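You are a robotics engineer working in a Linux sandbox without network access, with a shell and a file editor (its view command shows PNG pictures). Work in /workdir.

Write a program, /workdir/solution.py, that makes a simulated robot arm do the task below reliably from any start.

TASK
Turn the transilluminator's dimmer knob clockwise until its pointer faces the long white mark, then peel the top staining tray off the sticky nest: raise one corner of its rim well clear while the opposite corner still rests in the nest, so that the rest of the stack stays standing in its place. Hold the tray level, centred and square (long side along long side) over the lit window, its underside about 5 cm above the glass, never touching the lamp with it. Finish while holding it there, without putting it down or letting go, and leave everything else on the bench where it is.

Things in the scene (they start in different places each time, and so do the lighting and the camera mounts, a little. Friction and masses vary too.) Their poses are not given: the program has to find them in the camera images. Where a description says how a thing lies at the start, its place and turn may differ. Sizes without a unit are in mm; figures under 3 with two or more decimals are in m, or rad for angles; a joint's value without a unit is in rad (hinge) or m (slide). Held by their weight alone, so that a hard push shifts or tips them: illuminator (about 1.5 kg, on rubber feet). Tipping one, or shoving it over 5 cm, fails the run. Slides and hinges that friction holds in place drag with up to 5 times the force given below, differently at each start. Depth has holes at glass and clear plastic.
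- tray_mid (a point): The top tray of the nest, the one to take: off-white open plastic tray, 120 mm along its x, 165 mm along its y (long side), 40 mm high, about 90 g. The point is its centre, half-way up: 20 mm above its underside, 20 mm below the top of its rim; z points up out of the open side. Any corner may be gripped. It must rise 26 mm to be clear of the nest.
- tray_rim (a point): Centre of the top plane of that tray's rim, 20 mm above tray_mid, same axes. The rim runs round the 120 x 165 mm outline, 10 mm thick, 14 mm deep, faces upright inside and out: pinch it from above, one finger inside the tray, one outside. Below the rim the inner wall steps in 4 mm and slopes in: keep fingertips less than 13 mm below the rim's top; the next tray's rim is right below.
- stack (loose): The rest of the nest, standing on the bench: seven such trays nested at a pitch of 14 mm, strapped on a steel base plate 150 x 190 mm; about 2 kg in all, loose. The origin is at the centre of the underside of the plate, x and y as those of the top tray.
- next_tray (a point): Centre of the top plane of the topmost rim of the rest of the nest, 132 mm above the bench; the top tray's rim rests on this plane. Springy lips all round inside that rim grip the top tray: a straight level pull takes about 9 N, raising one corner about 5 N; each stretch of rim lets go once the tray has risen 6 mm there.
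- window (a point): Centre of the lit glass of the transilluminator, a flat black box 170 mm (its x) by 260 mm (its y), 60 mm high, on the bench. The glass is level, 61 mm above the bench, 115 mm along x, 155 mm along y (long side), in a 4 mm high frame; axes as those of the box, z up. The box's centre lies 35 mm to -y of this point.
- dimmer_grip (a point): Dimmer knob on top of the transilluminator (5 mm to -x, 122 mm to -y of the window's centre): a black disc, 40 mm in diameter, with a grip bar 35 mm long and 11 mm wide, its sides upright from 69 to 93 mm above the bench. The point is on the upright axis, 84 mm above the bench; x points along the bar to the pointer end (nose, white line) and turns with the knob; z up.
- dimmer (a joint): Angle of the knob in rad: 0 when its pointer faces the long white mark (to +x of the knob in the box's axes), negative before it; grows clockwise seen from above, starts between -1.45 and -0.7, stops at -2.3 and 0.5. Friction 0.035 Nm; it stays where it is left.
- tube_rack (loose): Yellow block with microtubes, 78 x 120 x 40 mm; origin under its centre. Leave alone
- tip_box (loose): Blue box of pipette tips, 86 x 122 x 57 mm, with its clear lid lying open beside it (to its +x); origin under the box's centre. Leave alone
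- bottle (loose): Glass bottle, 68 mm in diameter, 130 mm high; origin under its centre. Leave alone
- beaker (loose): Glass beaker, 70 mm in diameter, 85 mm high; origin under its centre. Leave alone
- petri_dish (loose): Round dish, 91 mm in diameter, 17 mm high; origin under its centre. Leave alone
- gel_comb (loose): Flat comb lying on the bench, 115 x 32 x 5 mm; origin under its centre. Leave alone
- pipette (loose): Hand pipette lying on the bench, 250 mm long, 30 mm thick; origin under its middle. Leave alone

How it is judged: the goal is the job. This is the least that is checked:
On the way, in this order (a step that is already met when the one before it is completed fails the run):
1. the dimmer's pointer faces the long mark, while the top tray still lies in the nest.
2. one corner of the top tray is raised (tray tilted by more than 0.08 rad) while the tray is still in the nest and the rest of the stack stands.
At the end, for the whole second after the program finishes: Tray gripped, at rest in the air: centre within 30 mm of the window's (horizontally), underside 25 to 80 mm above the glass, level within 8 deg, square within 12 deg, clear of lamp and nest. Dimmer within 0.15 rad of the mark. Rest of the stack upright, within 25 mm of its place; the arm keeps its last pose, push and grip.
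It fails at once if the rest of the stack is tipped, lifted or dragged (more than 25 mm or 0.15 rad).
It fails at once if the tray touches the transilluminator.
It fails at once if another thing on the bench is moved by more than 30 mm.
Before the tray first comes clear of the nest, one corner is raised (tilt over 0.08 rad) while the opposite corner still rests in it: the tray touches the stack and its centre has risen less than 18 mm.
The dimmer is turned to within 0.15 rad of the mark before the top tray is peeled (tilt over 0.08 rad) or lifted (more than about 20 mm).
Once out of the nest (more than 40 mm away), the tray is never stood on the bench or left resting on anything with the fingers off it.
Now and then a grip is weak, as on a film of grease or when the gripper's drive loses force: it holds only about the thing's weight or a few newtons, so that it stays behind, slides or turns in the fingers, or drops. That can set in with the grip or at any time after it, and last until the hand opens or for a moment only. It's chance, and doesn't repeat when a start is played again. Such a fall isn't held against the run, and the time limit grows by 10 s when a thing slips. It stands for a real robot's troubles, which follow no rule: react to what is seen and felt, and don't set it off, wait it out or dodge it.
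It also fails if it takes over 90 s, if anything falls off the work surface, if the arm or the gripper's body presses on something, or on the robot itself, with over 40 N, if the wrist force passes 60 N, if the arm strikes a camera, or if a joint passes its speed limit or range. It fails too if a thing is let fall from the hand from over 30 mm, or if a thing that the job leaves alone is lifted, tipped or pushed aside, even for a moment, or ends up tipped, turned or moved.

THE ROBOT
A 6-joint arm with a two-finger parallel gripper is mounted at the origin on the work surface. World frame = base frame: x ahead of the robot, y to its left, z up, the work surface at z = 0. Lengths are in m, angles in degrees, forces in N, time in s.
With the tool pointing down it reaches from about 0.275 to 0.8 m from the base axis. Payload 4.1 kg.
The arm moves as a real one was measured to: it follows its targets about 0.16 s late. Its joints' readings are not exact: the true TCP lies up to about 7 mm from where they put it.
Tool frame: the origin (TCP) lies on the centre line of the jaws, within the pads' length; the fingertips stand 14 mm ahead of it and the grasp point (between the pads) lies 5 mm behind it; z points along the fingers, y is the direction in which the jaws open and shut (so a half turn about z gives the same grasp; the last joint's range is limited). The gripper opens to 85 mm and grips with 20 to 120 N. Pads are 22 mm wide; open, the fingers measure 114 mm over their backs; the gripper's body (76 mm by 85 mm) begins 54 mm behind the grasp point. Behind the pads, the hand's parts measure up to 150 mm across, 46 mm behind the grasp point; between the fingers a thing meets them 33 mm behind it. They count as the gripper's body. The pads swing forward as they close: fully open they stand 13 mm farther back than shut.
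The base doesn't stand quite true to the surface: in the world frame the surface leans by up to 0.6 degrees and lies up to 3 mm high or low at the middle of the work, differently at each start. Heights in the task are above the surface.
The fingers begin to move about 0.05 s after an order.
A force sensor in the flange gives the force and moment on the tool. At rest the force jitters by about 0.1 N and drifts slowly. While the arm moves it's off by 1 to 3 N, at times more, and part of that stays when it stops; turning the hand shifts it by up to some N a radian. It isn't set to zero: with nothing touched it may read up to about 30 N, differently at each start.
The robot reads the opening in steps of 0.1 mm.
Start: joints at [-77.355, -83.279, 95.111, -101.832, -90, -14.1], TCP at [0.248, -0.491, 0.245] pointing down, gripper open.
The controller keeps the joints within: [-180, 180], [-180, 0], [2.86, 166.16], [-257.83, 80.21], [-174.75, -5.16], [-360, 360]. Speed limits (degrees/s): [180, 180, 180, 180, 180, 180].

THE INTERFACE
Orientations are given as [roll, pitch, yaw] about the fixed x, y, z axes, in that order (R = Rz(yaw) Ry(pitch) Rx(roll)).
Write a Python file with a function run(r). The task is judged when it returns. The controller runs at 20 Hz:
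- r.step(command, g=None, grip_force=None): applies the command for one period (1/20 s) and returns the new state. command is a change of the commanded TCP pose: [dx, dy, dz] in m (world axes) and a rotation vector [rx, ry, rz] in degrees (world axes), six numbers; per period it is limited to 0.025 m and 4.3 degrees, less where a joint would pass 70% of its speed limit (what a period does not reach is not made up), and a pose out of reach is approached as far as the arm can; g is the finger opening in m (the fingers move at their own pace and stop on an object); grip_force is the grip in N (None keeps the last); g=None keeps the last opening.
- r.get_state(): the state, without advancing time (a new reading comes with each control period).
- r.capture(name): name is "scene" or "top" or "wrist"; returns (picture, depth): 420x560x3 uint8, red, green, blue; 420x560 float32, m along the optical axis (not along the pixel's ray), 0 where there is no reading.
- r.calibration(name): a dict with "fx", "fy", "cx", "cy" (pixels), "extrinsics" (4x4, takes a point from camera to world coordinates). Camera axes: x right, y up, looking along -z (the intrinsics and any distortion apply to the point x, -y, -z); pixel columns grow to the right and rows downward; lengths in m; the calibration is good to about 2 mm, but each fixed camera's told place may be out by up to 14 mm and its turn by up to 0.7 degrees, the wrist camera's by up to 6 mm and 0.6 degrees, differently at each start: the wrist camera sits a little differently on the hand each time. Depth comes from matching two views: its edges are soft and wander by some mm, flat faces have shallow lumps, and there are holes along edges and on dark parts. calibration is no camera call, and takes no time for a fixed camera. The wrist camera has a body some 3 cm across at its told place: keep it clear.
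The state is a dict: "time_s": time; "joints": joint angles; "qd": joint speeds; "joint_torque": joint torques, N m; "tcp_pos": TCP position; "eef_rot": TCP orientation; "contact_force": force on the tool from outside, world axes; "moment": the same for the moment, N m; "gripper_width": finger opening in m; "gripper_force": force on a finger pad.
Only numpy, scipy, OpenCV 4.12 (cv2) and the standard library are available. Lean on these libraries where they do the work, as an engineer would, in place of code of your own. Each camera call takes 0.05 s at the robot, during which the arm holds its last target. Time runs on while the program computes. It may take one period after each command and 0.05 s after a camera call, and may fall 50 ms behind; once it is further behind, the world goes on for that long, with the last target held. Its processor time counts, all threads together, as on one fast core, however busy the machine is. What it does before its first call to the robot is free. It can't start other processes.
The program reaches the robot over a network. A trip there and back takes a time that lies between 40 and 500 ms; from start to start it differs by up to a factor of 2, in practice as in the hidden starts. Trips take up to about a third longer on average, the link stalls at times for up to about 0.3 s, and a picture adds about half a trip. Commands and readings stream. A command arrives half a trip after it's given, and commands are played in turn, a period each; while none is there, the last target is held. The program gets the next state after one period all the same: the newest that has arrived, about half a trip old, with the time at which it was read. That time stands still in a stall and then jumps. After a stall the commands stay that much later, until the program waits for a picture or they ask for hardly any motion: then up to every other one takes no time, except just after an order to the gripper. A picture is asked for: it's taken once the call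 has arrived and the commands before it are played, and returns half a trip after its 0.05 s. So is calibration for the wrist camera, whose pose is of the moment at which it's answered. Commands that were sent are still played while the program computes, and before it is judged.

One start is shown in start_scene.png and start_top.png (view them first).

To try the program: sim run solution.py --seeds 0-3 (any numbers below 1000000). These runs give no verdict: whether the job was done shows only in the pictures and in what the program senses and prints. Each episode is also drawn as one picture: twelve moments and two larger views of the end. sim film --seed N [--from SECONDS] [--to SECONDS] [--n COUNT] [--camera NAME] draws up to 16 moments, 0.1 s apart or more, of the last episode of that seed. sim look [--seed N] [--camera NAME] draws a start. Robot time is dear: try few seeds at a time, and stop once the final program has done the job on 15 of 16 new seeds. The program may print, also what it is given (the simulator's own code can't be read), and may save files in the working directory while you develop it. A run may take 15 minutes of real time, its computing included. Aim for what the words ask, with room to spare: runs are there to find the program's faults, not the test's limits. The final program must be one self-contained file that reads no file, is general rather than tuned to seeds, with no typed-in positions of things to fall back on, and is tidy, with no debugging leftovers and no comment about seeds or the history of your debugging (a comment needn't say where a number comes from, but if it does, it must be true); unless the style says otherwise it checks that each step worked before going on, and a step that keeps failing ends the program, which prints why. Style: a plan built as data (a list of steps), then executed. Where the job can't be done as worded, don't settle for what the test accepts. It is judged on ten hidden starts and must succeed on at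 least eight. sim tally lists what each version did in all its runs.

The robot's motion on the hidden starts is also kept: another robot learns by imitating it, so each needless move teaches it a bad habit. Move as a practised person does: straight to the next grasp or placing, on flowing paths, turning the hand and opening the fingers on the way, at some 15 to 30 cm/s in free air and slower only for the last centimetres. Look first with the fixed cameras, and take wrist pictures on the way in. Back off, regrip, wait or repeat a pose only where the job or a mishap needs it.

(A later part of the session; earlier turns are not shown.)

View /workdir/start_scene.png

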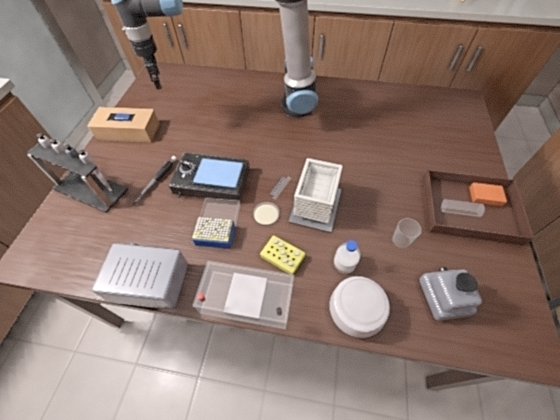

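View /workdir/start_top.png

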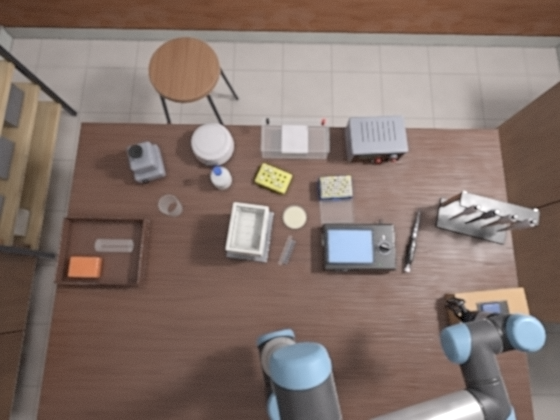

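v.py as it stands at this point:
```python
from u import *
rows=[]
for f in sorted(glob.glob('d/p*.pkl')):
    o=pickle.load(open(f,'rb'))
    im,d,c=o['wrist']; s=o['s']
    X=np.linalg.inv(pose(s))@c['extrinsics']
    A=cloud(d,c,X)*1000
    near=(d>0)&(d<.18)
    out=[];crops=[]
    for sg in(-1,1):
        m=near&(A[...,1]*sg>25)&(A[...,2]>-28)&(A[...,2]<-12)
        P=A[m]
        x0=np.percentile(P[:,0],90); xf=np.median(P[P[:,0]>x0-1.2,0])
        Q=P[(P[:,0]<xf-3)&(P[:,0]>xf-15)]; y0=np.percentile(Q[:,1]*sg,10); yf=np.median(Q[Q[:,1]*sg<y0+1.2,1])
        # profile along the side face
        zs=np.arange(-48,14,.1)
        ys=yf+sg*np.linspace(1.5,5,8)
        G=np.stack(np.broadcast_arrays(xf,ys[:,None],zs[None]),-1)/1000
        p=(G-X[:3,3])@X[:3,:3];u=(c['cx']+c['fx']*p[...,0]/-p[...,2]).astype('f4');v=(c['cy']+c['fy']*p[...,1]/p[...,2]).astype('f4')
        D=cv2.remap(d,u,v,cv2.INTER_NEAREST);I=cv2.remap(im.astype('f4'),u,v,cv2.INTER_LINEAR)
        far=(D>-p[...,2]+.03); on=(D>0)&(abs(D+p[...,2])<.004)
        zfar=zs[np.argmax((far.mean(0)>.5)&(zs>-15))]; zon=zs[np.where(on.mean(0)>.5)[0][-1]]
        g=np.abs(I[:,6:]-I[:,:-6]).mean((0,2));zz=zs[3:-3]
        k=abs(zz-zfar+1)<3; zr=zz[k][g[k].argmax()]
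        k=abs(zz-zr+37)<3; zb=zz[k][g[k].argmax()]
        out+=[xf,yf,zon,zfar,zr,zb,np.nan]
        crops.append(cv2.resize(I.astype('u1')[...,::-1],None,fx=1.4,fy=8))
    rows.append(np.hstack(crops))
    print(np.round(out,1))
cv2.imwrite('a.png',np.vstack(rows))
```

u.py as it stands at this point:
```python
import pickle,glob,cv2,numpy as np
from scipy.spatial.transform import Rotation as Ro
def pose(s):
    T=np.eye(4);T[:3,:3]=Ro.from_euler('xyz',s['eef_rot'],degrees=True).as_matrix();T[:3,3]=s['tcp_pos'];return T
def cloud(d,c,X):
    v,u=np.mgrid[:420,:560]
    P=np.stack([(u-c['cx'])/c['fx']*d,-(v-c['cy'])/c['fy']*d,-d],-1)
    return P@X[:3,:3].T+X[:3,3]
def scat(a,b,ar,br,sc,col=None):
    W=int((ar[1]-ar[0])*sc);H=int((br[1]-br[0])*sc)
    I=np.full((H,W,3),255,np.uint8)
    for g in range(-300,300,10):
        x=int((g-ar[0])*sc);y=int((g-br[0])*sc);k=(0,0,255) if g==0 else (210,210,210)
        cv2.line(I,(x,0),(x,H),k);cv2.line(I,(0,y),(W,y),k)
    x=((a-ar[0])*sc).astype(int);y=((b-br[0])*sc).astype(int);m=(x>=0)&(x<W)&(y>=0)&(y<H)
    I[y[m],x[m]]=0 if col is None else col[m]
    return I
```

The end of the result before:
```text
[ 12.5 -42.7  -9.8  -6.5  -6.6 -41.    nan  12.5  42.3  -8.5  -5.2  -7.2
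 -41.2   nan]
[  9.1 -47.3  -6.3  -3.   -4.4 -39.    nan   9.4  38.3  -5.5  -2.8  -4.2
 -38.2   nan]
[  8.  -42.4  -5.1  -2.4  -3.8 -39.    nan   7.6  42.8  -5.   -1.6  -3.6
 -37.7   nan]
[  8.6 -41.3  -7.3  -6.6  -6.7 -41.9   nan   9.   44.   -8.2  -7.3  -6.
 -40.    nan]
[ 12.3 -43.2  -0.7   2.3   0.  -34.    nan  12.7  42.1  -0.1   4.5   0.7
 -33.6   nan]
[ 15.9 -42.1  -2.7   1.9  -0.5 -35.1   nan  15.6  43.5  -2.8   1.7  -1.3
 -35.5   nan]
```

```bash
cd /workdir; cat > v.py <<'E'
from u import *
rows=[]
for f in sorted(glob.glob('d/p*.pkl')):
  o=pickle.load(open(f,'rb'));row=[]
  for n in ('top','scene'):
    im,d,c=o[n]
    A=cloud(d,c,c['extrinsics'])
    ok=(d>0)&(A[...,0]>.15)&(A[...,0]<.8)&(abs(A[...,1])<.55)
    B=A[ok][::7];M=np.c_[B[:,:2],np.ones(len(B))];m=abs(B[:,2])<.04
    for k in (.02,.01,.006,.005):
        w=np.linalg.lstsq(M[m],B[m,2],rcond=None)[0];e=M@w-B[:,2];m=abs(e)<k
    H=A[...,2]-A[...,:2]@w[:2]-w[2]
    print(n,w.round(4),e[m].std())
    hsv=cv2.cvtColor(im,cv2.COLOR_RGB2HSV)
    b=ok&(hsv[...,0]>95)&(hsv[...,0]<125)&(hsv[...,1]>40)&(hsv[...,2]>130)&(abs(H-.061)<.015)
    print(b.sum(),np.median(hsv[b],0),np.median(A[b],0).round(3),np.median(H[b]))
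    col=cv2.applyColorMap(np.clip(H/.16*255,0,255).astype('u1'),cv2.COLORMAP_JET)
    k=ok&(H>.02)
    row.append(scat(-A[k][:,1]*1000,-A[k][:,0]*1000,(-420,420),(-800,-300),.55,col[k]))
    row.append(scat(-A[k][:,1]*1000,-A[k][:,0]*1000,(-420,420),(-800,-300),.55,im[k][:,::-1]))
  rows.append(np.hstack(row))
cv2.imwrite('a.png',np.vstack(rows))
E
sed -i 's/range(-300,300,10)/range(-1000,1000,10 if sc>1 else 100)/' u.py; python3 v.py
```

View /workdir/a.png

```text
top [ 0.0079 -0.005  -0.0029] 0.0025822418226724053
1483 [106.  72. 230.] [0.445 0.325 0.061] 0.062238493460990266
scene [ 0.0135 -0.0006 -0.0149] 0.0022203527232289165
1125 [106.  67. 226.] [0.446 0.336 0.051] 0.060576265240386014
top [-0.0124  0.0092 -0.0028] 0.002510486147167569
1589 [104.  60. 255.] [0.422 0.277 0.057] 0.06212500453150096
scene [-0.0055  0.0054 -0.0064] 0.0021917363787488566
1141 [107.  65. 245.] [0.439 0.259 0.054] 0.061314116208428485
top [0.0057 0.0094 0.011 ] 0.0025150357032262924
1427 [106.  73. 215.] [0.518 0.236 0.078] 0.06153414434735292
scene [ 0.0017  0.0187 -0.0103] 0.0022634757008538034
1218 [107.  66. 229.] [0.505 0.246 0.056] 0.06128358214260232
top [-0.0031  0.0076  0.0091] 0.0024924982313779737
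1505 [106.  67. 254.] [ 0.599 -0.191  0.066] 0.06063100578071066
scene [-0.0074  0.0144  0.0186] 0.0021897964130618273
1278 [107.  75. 236.] [ 0.587 -0.19   0.074] 0.06200676365177475
top [-0.009  -0.0005  0.0004] 0.0025196120988332208
1424 [106.  70. 219.] [0.479 0.27  0.057] 0.060923997966683574
scene [-0.0124 -0.0014  0.0199] 0.00229096024027126
1160 [107.  69. 216.] [0.479 0.267 0.074] 0.0605252173538308
top [-0.0002  0.0095 -0.0069] 0.002505246413795853
1448 [106.  74. 244.] [0.59  0.248 0.056] 0.060671343503786876
scene [-0.0043  0.0041  0.0023] 0.0022161214430689675
1439 [107.  69. 239.] [0.589 0.244 0.062] 0.06130363762998616
```

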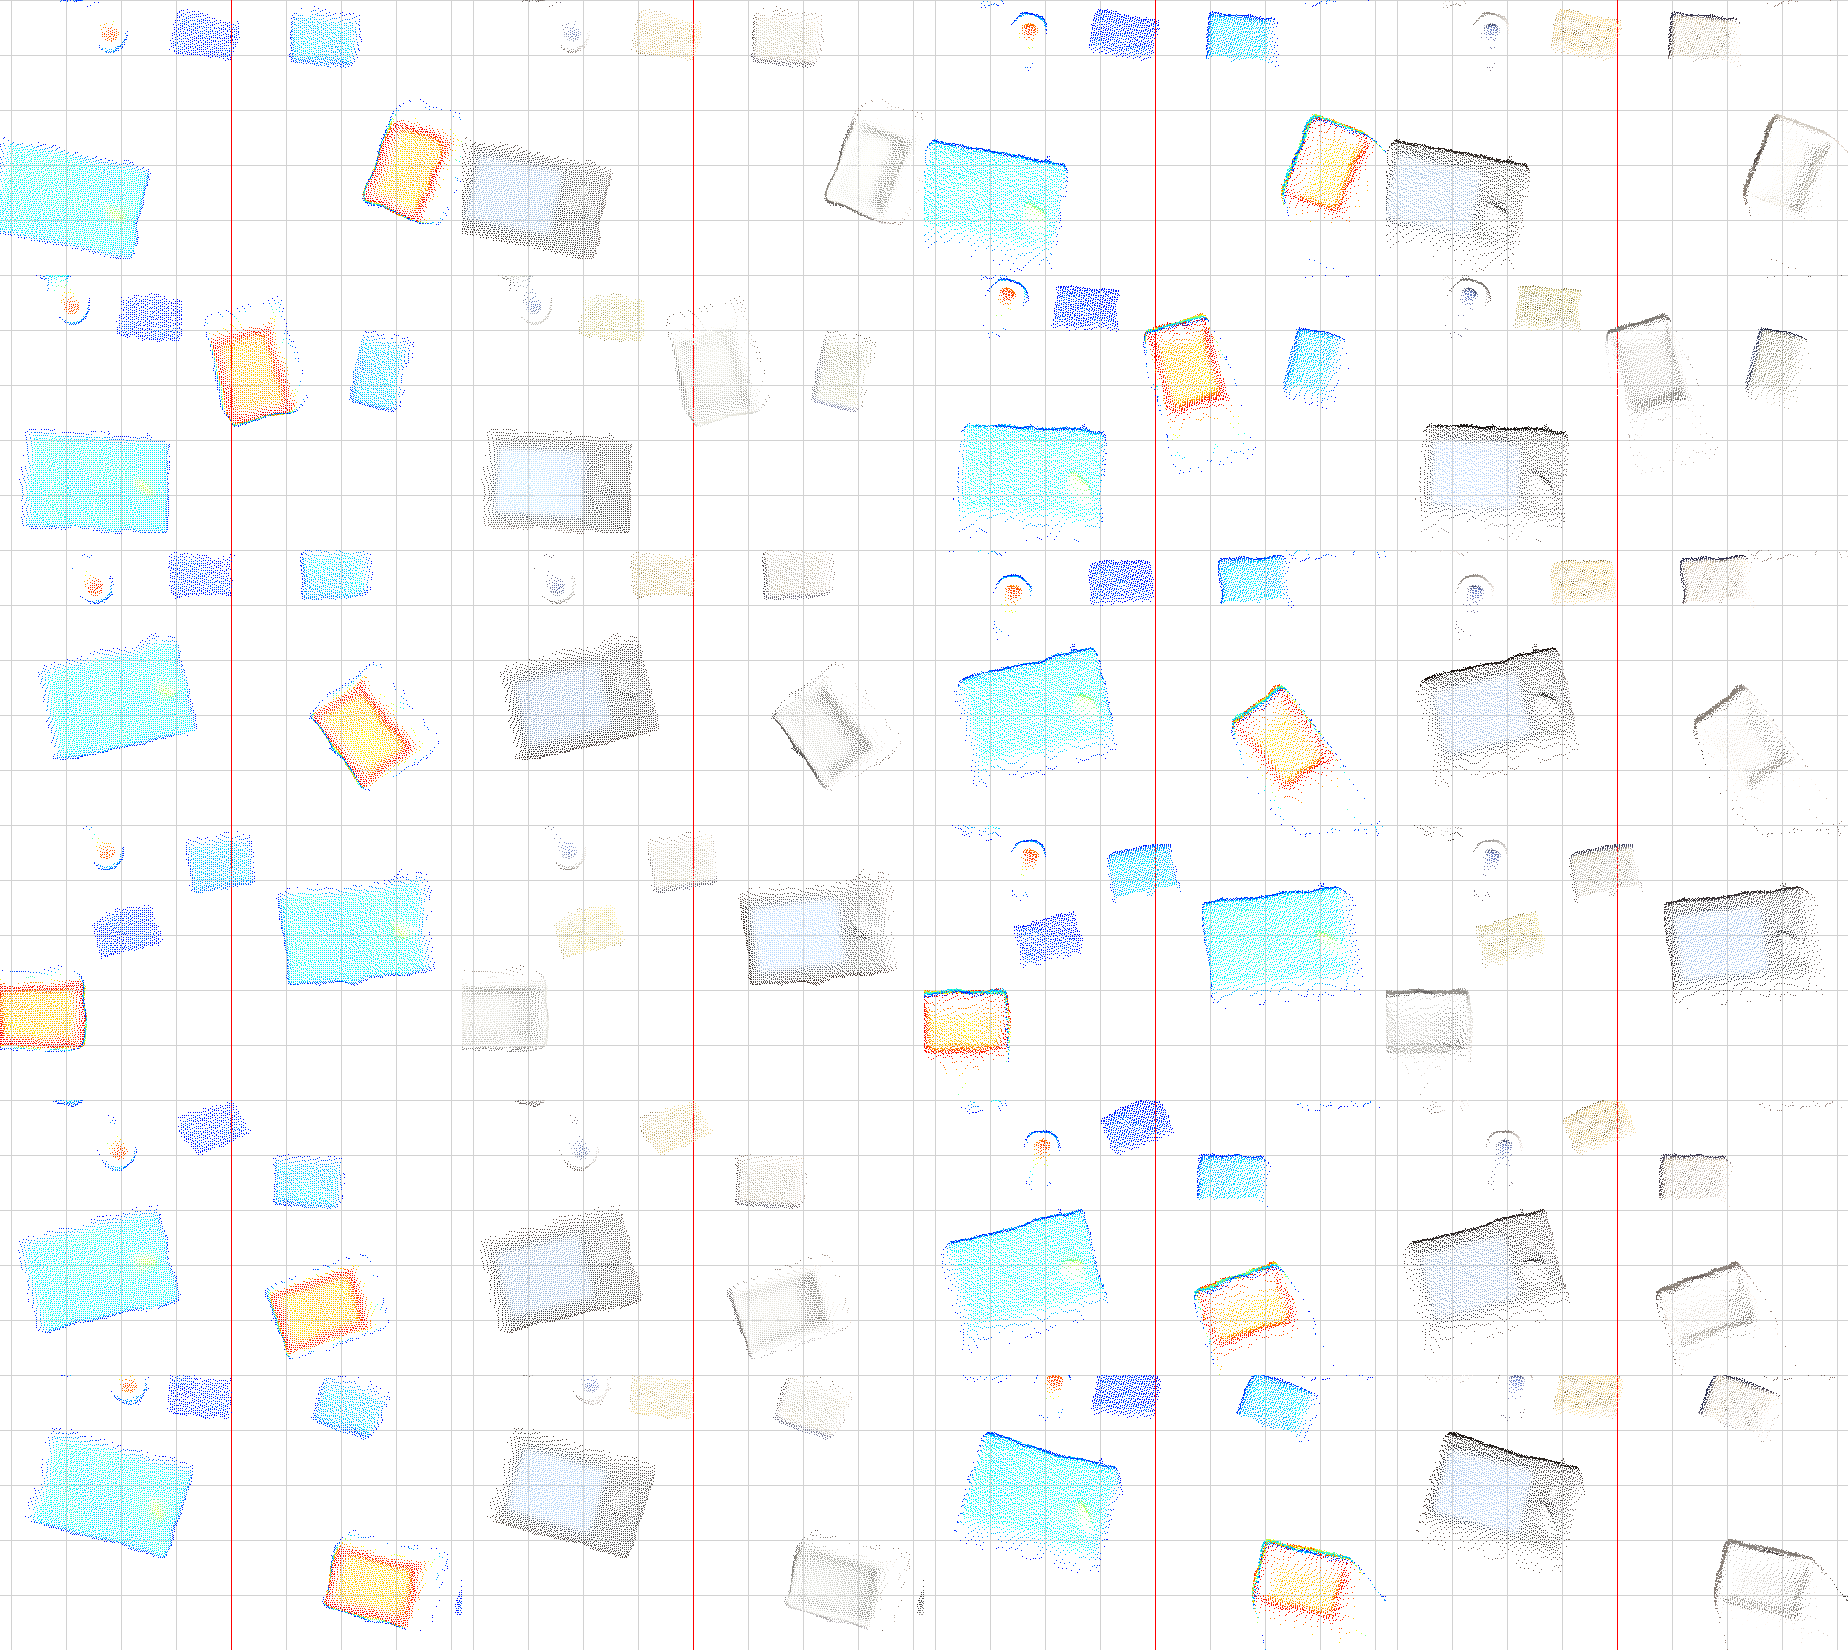

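```bash
cd /workdir; cat > probe2.py <<'E'
import numpy as np, pickle, os, cv2
from scipy.spatial.transform import Rotation as Ro
exec(open('/workdir/u.py').read())
def down(y): return Ro.from_euler('xyz',[np.pi,0,y])
def rect(xy):
    (x,y),(a,b),t=cv2.minAreaRect((xy*1000).astype('f4'));t=np.radians(t)
    if a>b:a,b,t=b,a,t+np.pi/2
    return np.array([x,y])/1000,t,a,b
def run(r):
    out={};s=r.get_state();out['s']=s
    for n in ("top","wrist"): out[n]=r.capture(n)+(r.calibration(n),)
    im,d,c=out['top'];A=cloud(d,c,c['extrinsics'])
    ok=(d>0)&(A[...,0]>.25)&(A[...,0]<.8)&(abs(A[...,1])<.5)
    B=A[ok][::7];M=np.c_[B[:,:2],np.ones(len(B))];m=abs(B[:,2])<.04
    for k in (.02,.01,.006,.005):
        w=np.linalg.lstsq(M[m],B[m,2],rcond=None)[0];e=M@w-B[:,2];m=abs(e)<k
    H=A[...,2]-A[...,:2]@w[:2]-w[2];hsv=cv2.cvtColor(im,cv2.COLOR_RGB2HSV)
    def big(m):
        n,l,st,_=cv2.connectedComponentsWithStats(m.astype('u1'));return l==1+st[1:,4].argmax()
    b=big(ok&(hsv[...,0]>95)&(hsv[...,0]<125)&(hsv[...,1]>40)&(hsv[...,2]>130)&(abs(H-.061)<.015))
    wc,wy,*z=rect(A[b][:,:2]);wy=(wy+np.pi/2)%np.pi-np.pi/2;print(wc,wy,z)
    tc,ty,*z=rect(A[big(ok&(H>.095)&(H<.16))][:,:2]);ty=(ty+np.pi/2)%np.pi-np.pi/2;print(tc,ty,z)
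    cur=[s['tcp_pos'].copy(),Ro.from_euler('xyz',s['eef_rot'],degrees=True)];log=[]
    def go(p,y,g=None,v=.2,hold=8):
        dp=np.array(p)-cur[0];dr=(down(y)*cur[1].inv()).as_rotvec(degrees=True)
        n=int(max(np.linalg.norm(dp)/v,np.linalg.norm(dr)/50,.5)*20)+1
        for q in list(np.diff(.5-.5*np.cos(np.linspace(0,np.pi,n+1))))+[0]*hold:
            s=r.step(np.r_[dp*q,dr*q],g);cur[0]=cur[0]+dp*q;log.append((cur[0],s))
        cur[1]=down(y)
    def snap(n):
        out[n]=r.capture('wrist')+(r.get_state(),)
    R=lambda y:Ro.from_euler('z',y).as_matrix()[:2,:2]
    k=wc+R(wy)@[-.005,-.122]
    go([*k,.19],wy+1.07,.04);snap('k1')
    go([*k,.125],wy,.04);snap('k2')
    go([*k,.22],wy,.04,hold=0)
    g=tc+R(ty)@[-.03,.0775]
    go([*g,.225],ty,.035);snap('t1')
    go([*g,.175],ty,.0);snap('t2')
    out['log']=log
    pickle.dump(out,open('/workdir/d/q_%.3f.pkl'%wc[0],'wb'))
E
sim run probe2.py --seeds 0-3; cat > v.py <<'E'
from u import *
rows=[]
for f in sorted(glob.glob('d/q*.pkl')):
  o=pickle.load(open(f,'rb'))
  rows.append(np.hstack([o[n][0][...,::-1] for n in('k1','k2','t1','t2')]))
cv2.imwrite('a.png',np.vstack(rows))
rows=[]
for f in sorted(glob.glob('d/q*.pkl'))[:2]:
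  o=pickle.load(open(f,'rb'));X=np.linalg.inv(pose(o['s']))@o['wrist'][2]['extrinsics'];row=[]
  for n in('k1','k2','t1','t2'):
    im,d,s=o[n];A=cloud(d,o['wrist'][2],pose(s)@X);lo=.05 if n[0]=='k' else .1
    c=cv2.applyColorMap(np.clip((A[...,2]-lo)/.055*255,0,255).astype('u1'),cv2.COLORMAP_JET);c[d==0]=0;row.append(c)
  rows.append(np.hstack(row))
cv2.imwrite('b.png',np.vstack(rows))
for p,s in o['log'][40:110:2]: print(round(s['time_s'],2),((s['tcp_pos']-p)*1000).round(1),s['contact_force'].round(1),s['moment'].round(3),round(s['gripper_width'],4))
E
python3 v.py
```

View /workdir/a.png

View /workdir/b.png

```text
seed 0: ran (13.48 s)
  peaks (forces smoothed over 0.04 s; joint_speed as a share of its limit): {'wrist_N': 1.28, 'joint_speed': 0.41}
  printed:
    [ 0.59977039 -0.19111475] 0.1209349773383388 [125.78205871582031, 164.83334350585938]
    [0.45549411 0.35498276] 0.00921999893250347 [126.76412200927734, 184.68406677246094]
seed 1: ran (11.37 s)
  peaks (forces smoothed over 0.04 s; joint_speed as a share of its limit): {'wrist_N': 1.23, 'joint_speed': 0.41}
  printed:
    [0.42335104 0.27737497] -0.05238065021633265 [125.26107788085938, 166.04946899414062]
    [ 0.62471051 -0.04044167] -1.3488182380245637 [132.15182495117188, 175.93470764160156]
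seed 2: ran (11.37 s)
  peaks (forces smoothed over 0.04 s; joint_speed as a share of its limit): {'wrist_N': 1.26, 'joint_speed': 0.41}
  printed:
    [0.51916406 0.23513141] 0.23110738834236777 [119.33753204345703, 157.28001403808594]
    [ 0.46927225 -0.24718222] -0.9397968583865826 [136.8445281982422, 169.15036010742188]
seed 3: ran (12.75 s)
  peaks (forces smoothed over 0.04 s; joint_speed as a share of its limit): {'wrist_N': 1.26, 'joint_speed': 0.48}
  printed:
    [0.44584537 0.32476187] -0.20685424661112517 [121.53620910644531, 160.51751708984375]
    [ 0.49606873 -0.32700098] 1.2050736022000756 [130.60679626464844, 179.2423095703125]
seed 0 drawn, picture: /workdir/pics/film_10_0.png
seed 1 drawn, picture: /workdir/pics/film_10_1.png
seed 2 drawn, picture: /workdir/pics/film_10_2.png
seed 3 drawn, picture: /workdir/pics/film_10_3.png
4 run
2.45 [-16.6 -73.3   5.9] [ 2.7 -0.4  0.6] [ 0.012 -0.057 -0.01 ] 0.04
2.55 [-16.3 -72.5   5.8] [ 2.2 -0.3  0.6] [ 0.015 -0.069  0.01 ] 0.04
2.65 [-16.  -71.1   5.7] [ 3.6  0.4 -1. ] [ 0.014 -0.053  0.01 ] 0.04
2.75 [-15.6 -69.2   5.5] [ 3.1 -0.1  0.2] [ 0.008 -0.061  0.002] 0.04
2.85 [-15.  -66.8   5.3] [ 3.3 -0.2  0.2] [ 0.036 -0.064 -0.007] 0.04
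2.95 [-14.4 -63.8   5.1] [ 2.  -0.4 -0.4] [ 0.017 -0.048  0.005] 0.04
3.04 [-14.1 -62.5   5. ] [ 1.8 -1.1  0.2] [ 0.016 -0.065  0.004] 0.04
3.15 [-12.8 -56.4   4.6] [1.8 0.1 0.2] [ 0.041 -0.071 -0.007] 0.04
3.25 [-11.8 -52.    4.2] [ 2.6 -0.8 -0.4] [ 0.029 -0.05  -0.026] 0.04
3.35 [-10.7 -47.1   3.9] [ 2.1 -0.8 -0.3] [ 0.037 -0.061 -0.041] 0.04
3.45 [ -9.6 -42.    3.5] [ 1.5 -0.3  0.1] [ 0.036 -0.061 -0.024] 0.04
3.55 [ -8.4 -36.5   3. ] [1.4 0.5 0.5] [ 0.042 -0.068 -0.016] 0.04
3.65 [ -7.1 -30.7   2.5] [ 2.3 -1.1  0.6] [ 0.035 -0.082 -0.031] 0.04
3.75 [ -5.7 -24.6   2. ] [ 1.8 -0.2  0.3] [ 0.029 -0.075 -0.026] 0.04
3.85 [ -4.3 -18.5   1.5] [ 1.5 -1.   0.1] [ 0.039 -0.059 -0.026] 0.04
3.95 [ -2.8 -12.1   1. ] [ 2.2 -0.4  0.2] [ 0.059 -0.067 -0.005] 0.04
4.05 [-1.4 -6.   0.5] [ 1.5 -1.   0.5] [ 0.051 -0.05  -0.023] 0.04
4.15 [-0.5 -2.3  0.2] [ 2.2 -1.  -0. ] [ 0.044 -0.073 -0.005] 0.04
4.25 [-0.2 -0.7  0. ] [ 1.8 -0.6  0.2] [ 0.019 -0.051 -0.006] 0.04
4.35 [-0.1 -0.2  0. ] [ 1.4 -1.1 -0. ] [ 0.001 -0.058  0.006] 0.04
4.62 [-0.  -0.   0.3] [ 1.4 -1.1  0.4] [ 0.021 -0.051 -0.013] 0.04
4.73 [-0.   0.   2.3] [ 1.3 -1.2  0.4] [ 0.004 -0.051  0.007] 0.04
4.83 [0.  0.  5.8] [ 1.6 -0.6  0.3] [ 0.023 -0.045 -0.009] 0.04
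4.93 [0.  0.  9.9] [ 1.9 -0.9  0.1] [ 0.001 -0.069 -0.011] 0.04
5.03 [ 0.   0.  13.6] [ 2.3 -0.7 -0. ] [-0.005 -0.059 -0.016] 0.04
5.13 [ 0.1  0.  16.6] [ 2.6 -0.7  0.4] [-0.005 -0.064 -0.004] 0.04
5.23 [ 0.1  0.  18.4] [ 2.  -1.2  0.8] [ 0.011 -0.056 -0.008] 0.04
5.33 [ 0.1  0.  19.2] [2.6 0.  0.5] [ 0.012 -0.05  -0.019] 0.04
5.43 [ 0.1  0.  18.7] [2.6 0.2 1.1] [ 0.03  -0.073 -0.007] 0.04
5.53 [ 0.1  0.  17.1] [2.6 0.4 0.4] [ 0.032 -0.076 -0.012] 0.04
5.62 [ 0.1  0.  15. ] [2.9 0.1 0.5] [ 0.038 -0.068  0.003] 0.04
5.73 [ 0.   0.  10.7] [2.6 0.2 1.2] [ 0.016 -0.069  0.009] 0.04
5.83 [-0.  -0.   6.4] [3.2 0.1 0. ] [ 0.002 -0.078  0.008] 0.04
5.93 [-0.  -0.   2.8] [3.5 0.9 0.4] [ 0.012 -0.08   0.015] 0.04
6.03 [-0.  -0.   0.9] [3.1 0.7 0.5] [ 0.04  -0.061  0.011] 0.04
```

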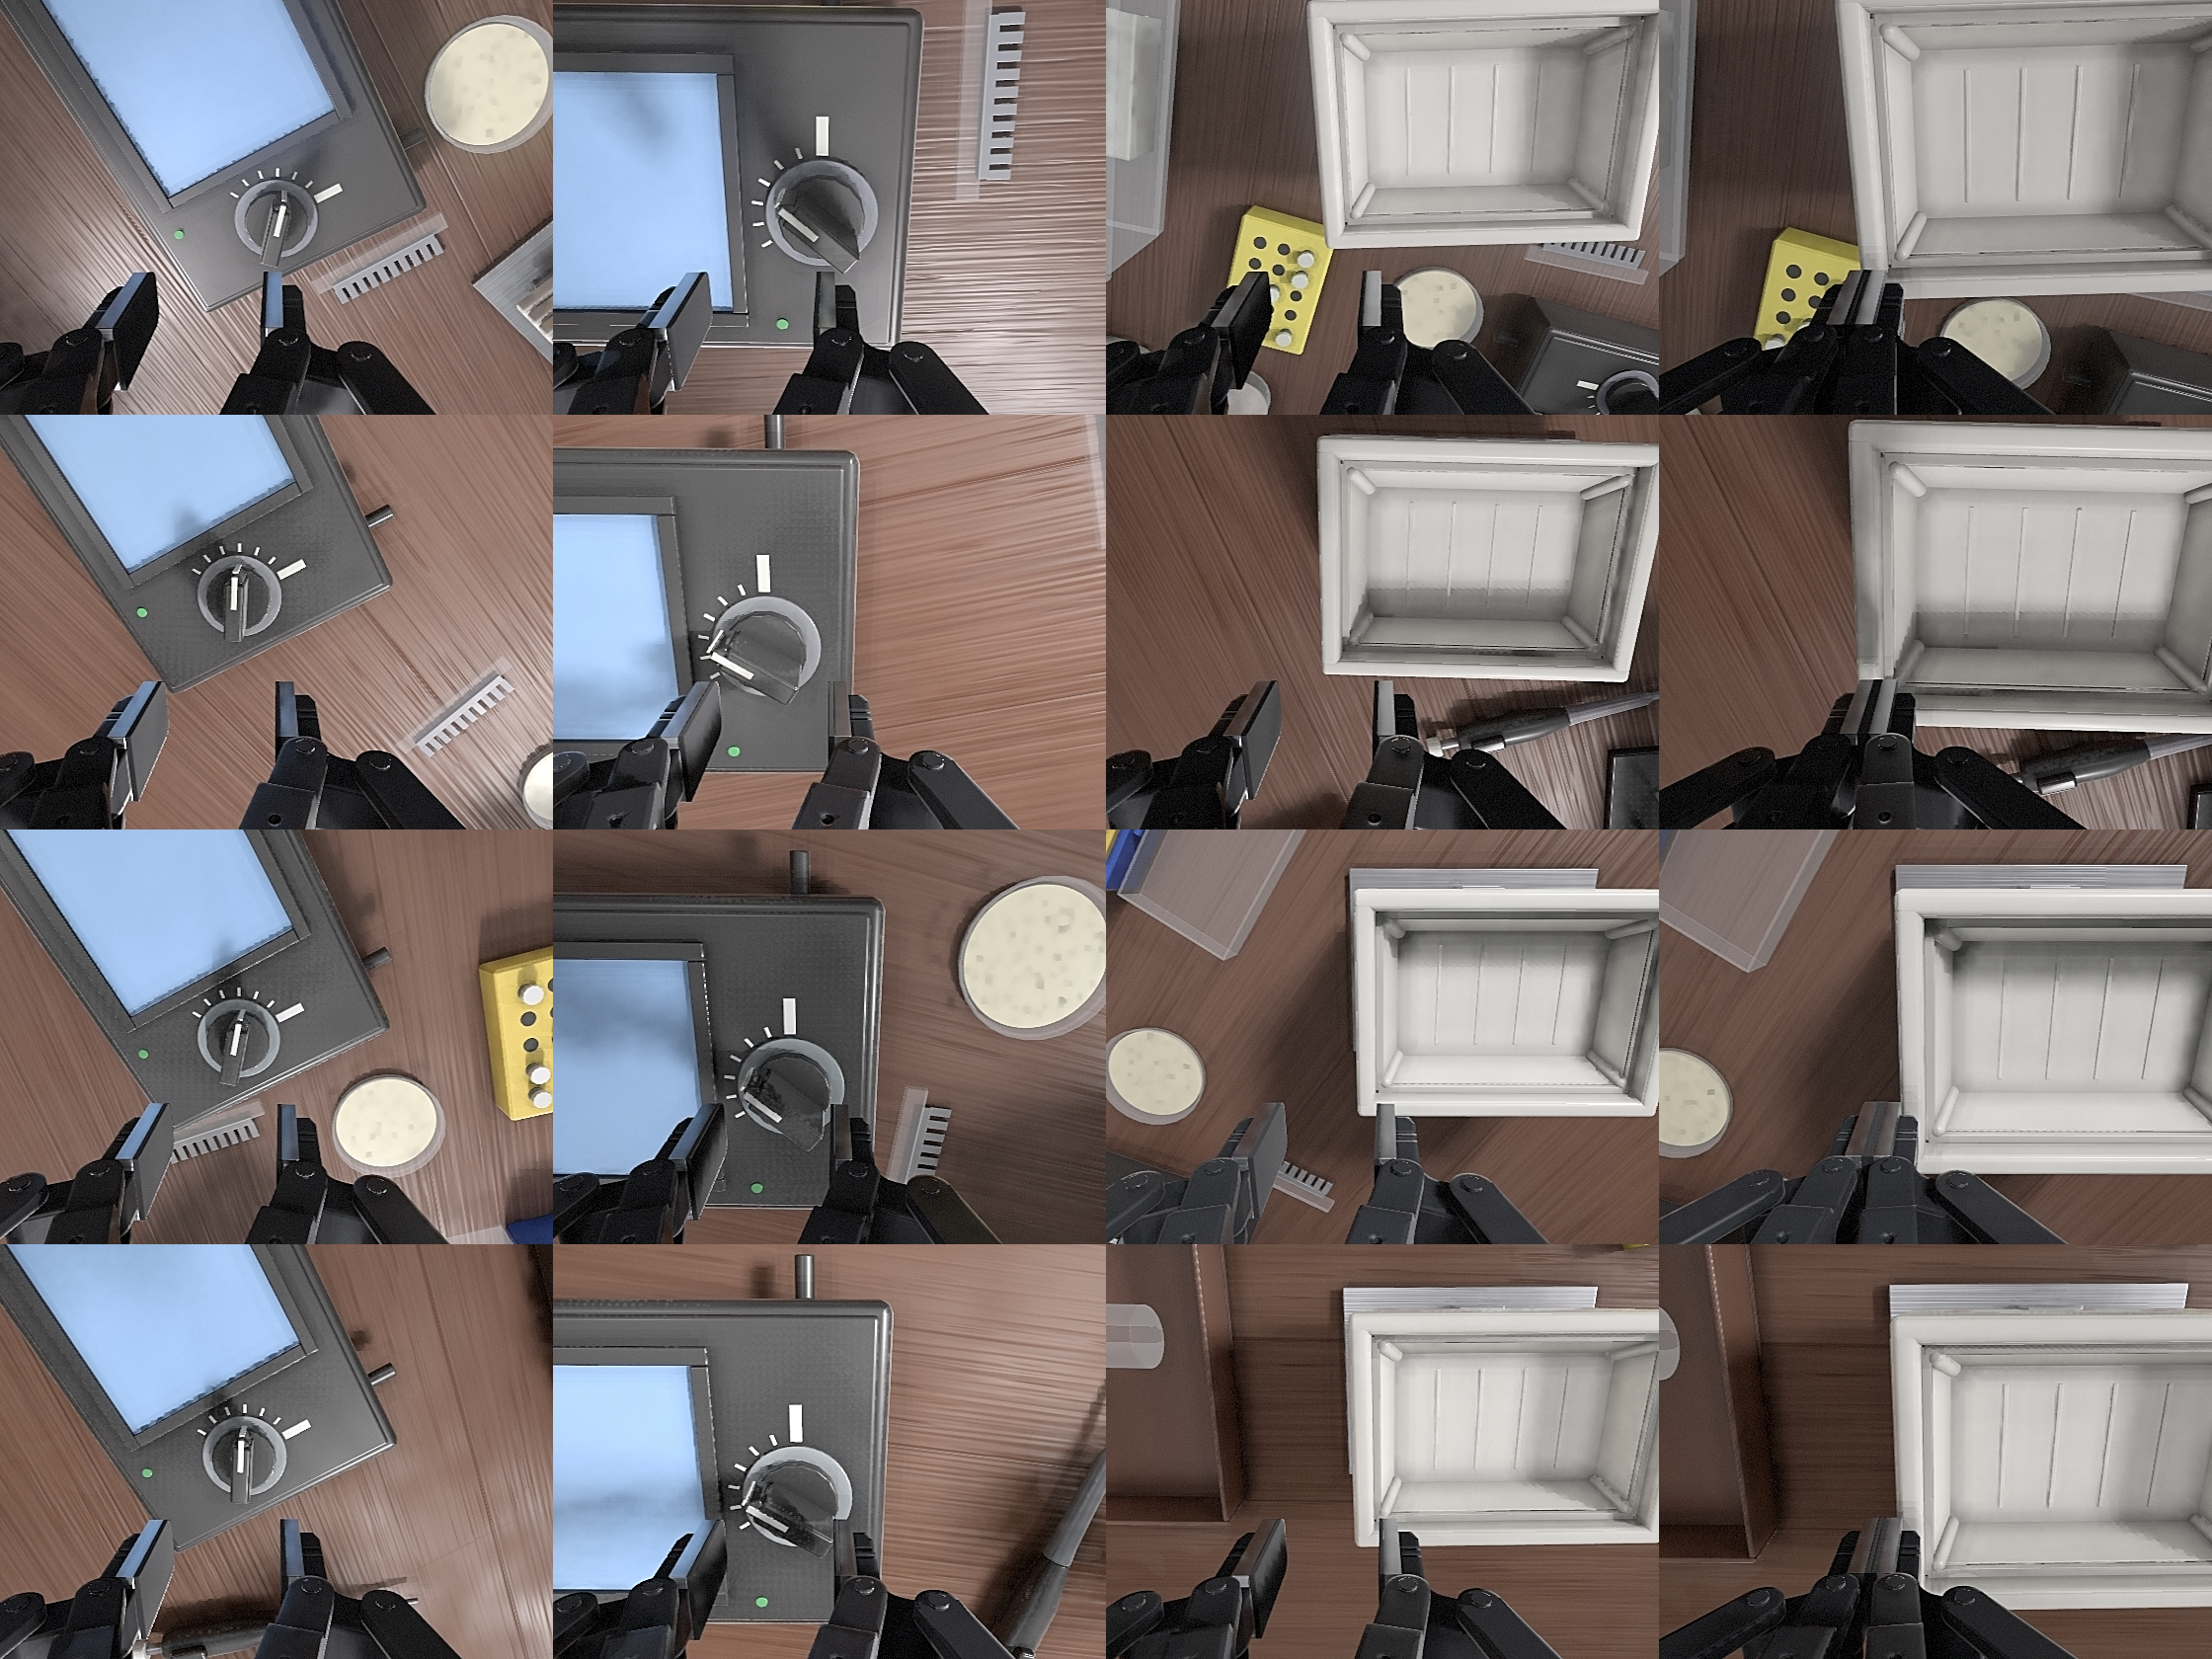

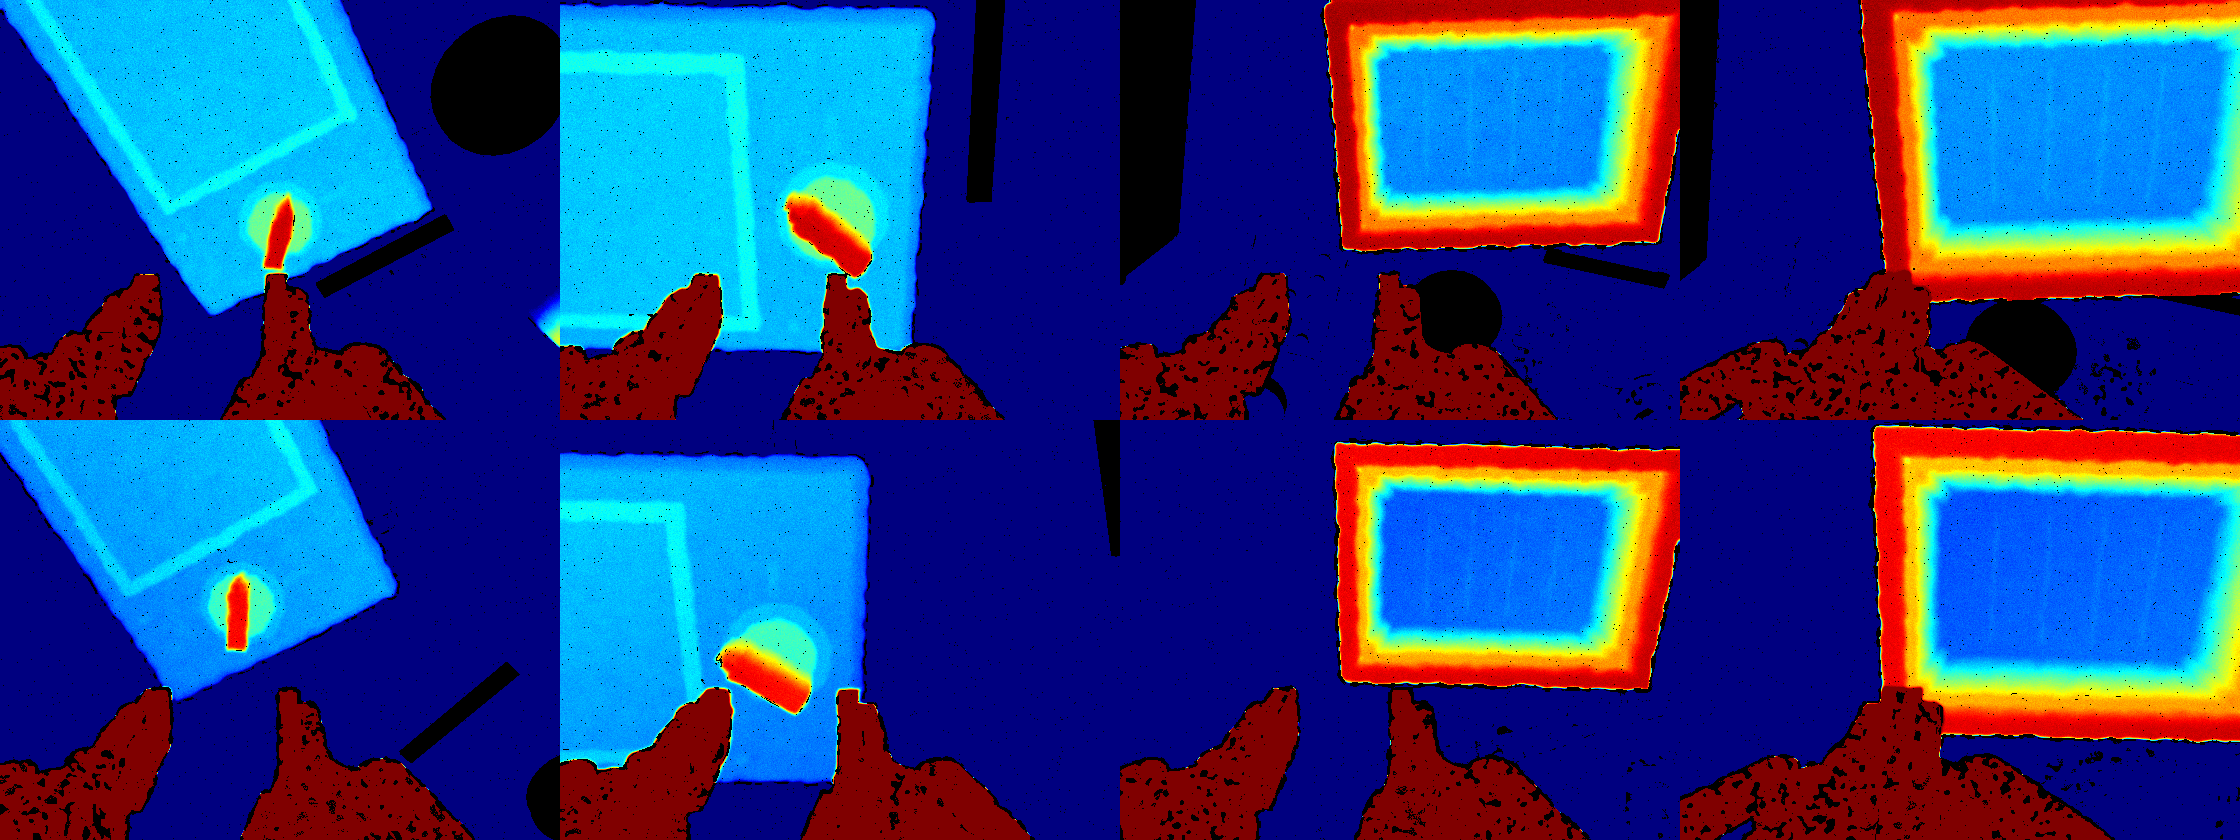

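```bash
cd /workdir; cat > v.py <<'E'
from u import *
rows=[];prof=[]
for f in sorted(glob.glob('d/q*.pkl')):
  o=pickle.load(open(f,'rb'));c=o['wrist'][2];X=np.linalg.inv(pose(o['s']))@c['extrinsics'];row=[]
  im,d,s=o['k1'];T=pose(s)@X;A=cloud(d,c,T)
  m=(d>0)&(A[...,2]>.08)&(A[...,2]<.105)&(np.linalg.norm(A[...,:2]-s['tcp_pos'][:2],axis=-1)<.05)
  k=np.median(A[m],0);top=np.percentile(A[m][:,2],70)
  n=(d>0)&(np.linalg.norm(A[...,:2]-k[:2],axis=-1)<.05)&(A[...,2]<top-.02);base=np.median(A[n][:,2]);print(top,base,top-base)
  for z in(top,base):
    g=np.arange(-50,50,.25)/1000;G=np.stack(np.broadcast_arrays(k[0]-g[:,None],k[1]-g[None],z),-1)
    p=(G-T[:3,3])@T[:3,:3];u=(c['cx']+c['fx']*p[...,0]/-p[...,2]).astype('f4');v=(c['cy']+c['fy']*p[...,1]/p[...,2]).astype('f4')
    I=cv2.remap(im[...,::-1].copy(),u,v,cv2.INTER_LINEAR);I[::40,::4]=(0,255,0);I[::4,::40]=(0,255,0);row.append(I)
  im,d,s=o['t1'];A=cloud(d,c,pose(s)@X)*1000
  P=A[(d>0)&(A[...,2]>95)&(A[...,2]<160)&(d>.17)];top=np.percentile(P[:,2],90)
  Q=P[abs(P[:,2]-top)<3];(x,y),(a,b),t=cv2.minAreaRect(Q[:,:2].astype('f4'));t=np.radians(t);print(a,b,top)
  if a>b:t+=np.pi/2
  L=(P[:,:2]-[x,y])@Ro.from_euler('z',t).as_matrix()[:2,:2]
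  m=abs(L[:,1])<30;a=scat(L[m,0],P[m,2]-top,(-90,90),(-5,45),5) ;a=scat(L[m,0],top-P[m,2],(-90,90),(-5,35+0),5)
  m=abs(L[:,0])<20;b=scat(L[m,1],top-P[m,2],(-90,90),(-5,35),5)
  a=scat(L[abs(L[:,1])<30,0],top-P[abs(L[:,1])<30,2],(-90,90),(-3,42),200/45)[:200];b=scat(L[m,1],top-P[m,2],(-90,90),(-3,42),200/45)[:200]
  row.append(cv2.resize(np.vstack([a,b]),(800,400)))
  rows.append(np.hstack(row))
cv2.imwrite('a.png',np.vstack(rows))
E
python3 v.py
```

View /workdir/a.png

```text
0.10041285496816815 0.06794867946503513 0.03246417550313302
274.1908874511719 203.80711364746094 151.8981043353993
0.09790609814487697 0.06597253988968405 0.03193355825519292
195.69793701171875 210.0054931640625 149.3930563518929
0.09889001576889886 0.06670729405784048 0.032182721711058376
275.4474792480469 177.71212768554688 149.5005848489923
0.10246691012278258 0.07003834691791591 0.03242856320486667
150.1415252685547 254.98240661621094 157.59304876657987
```

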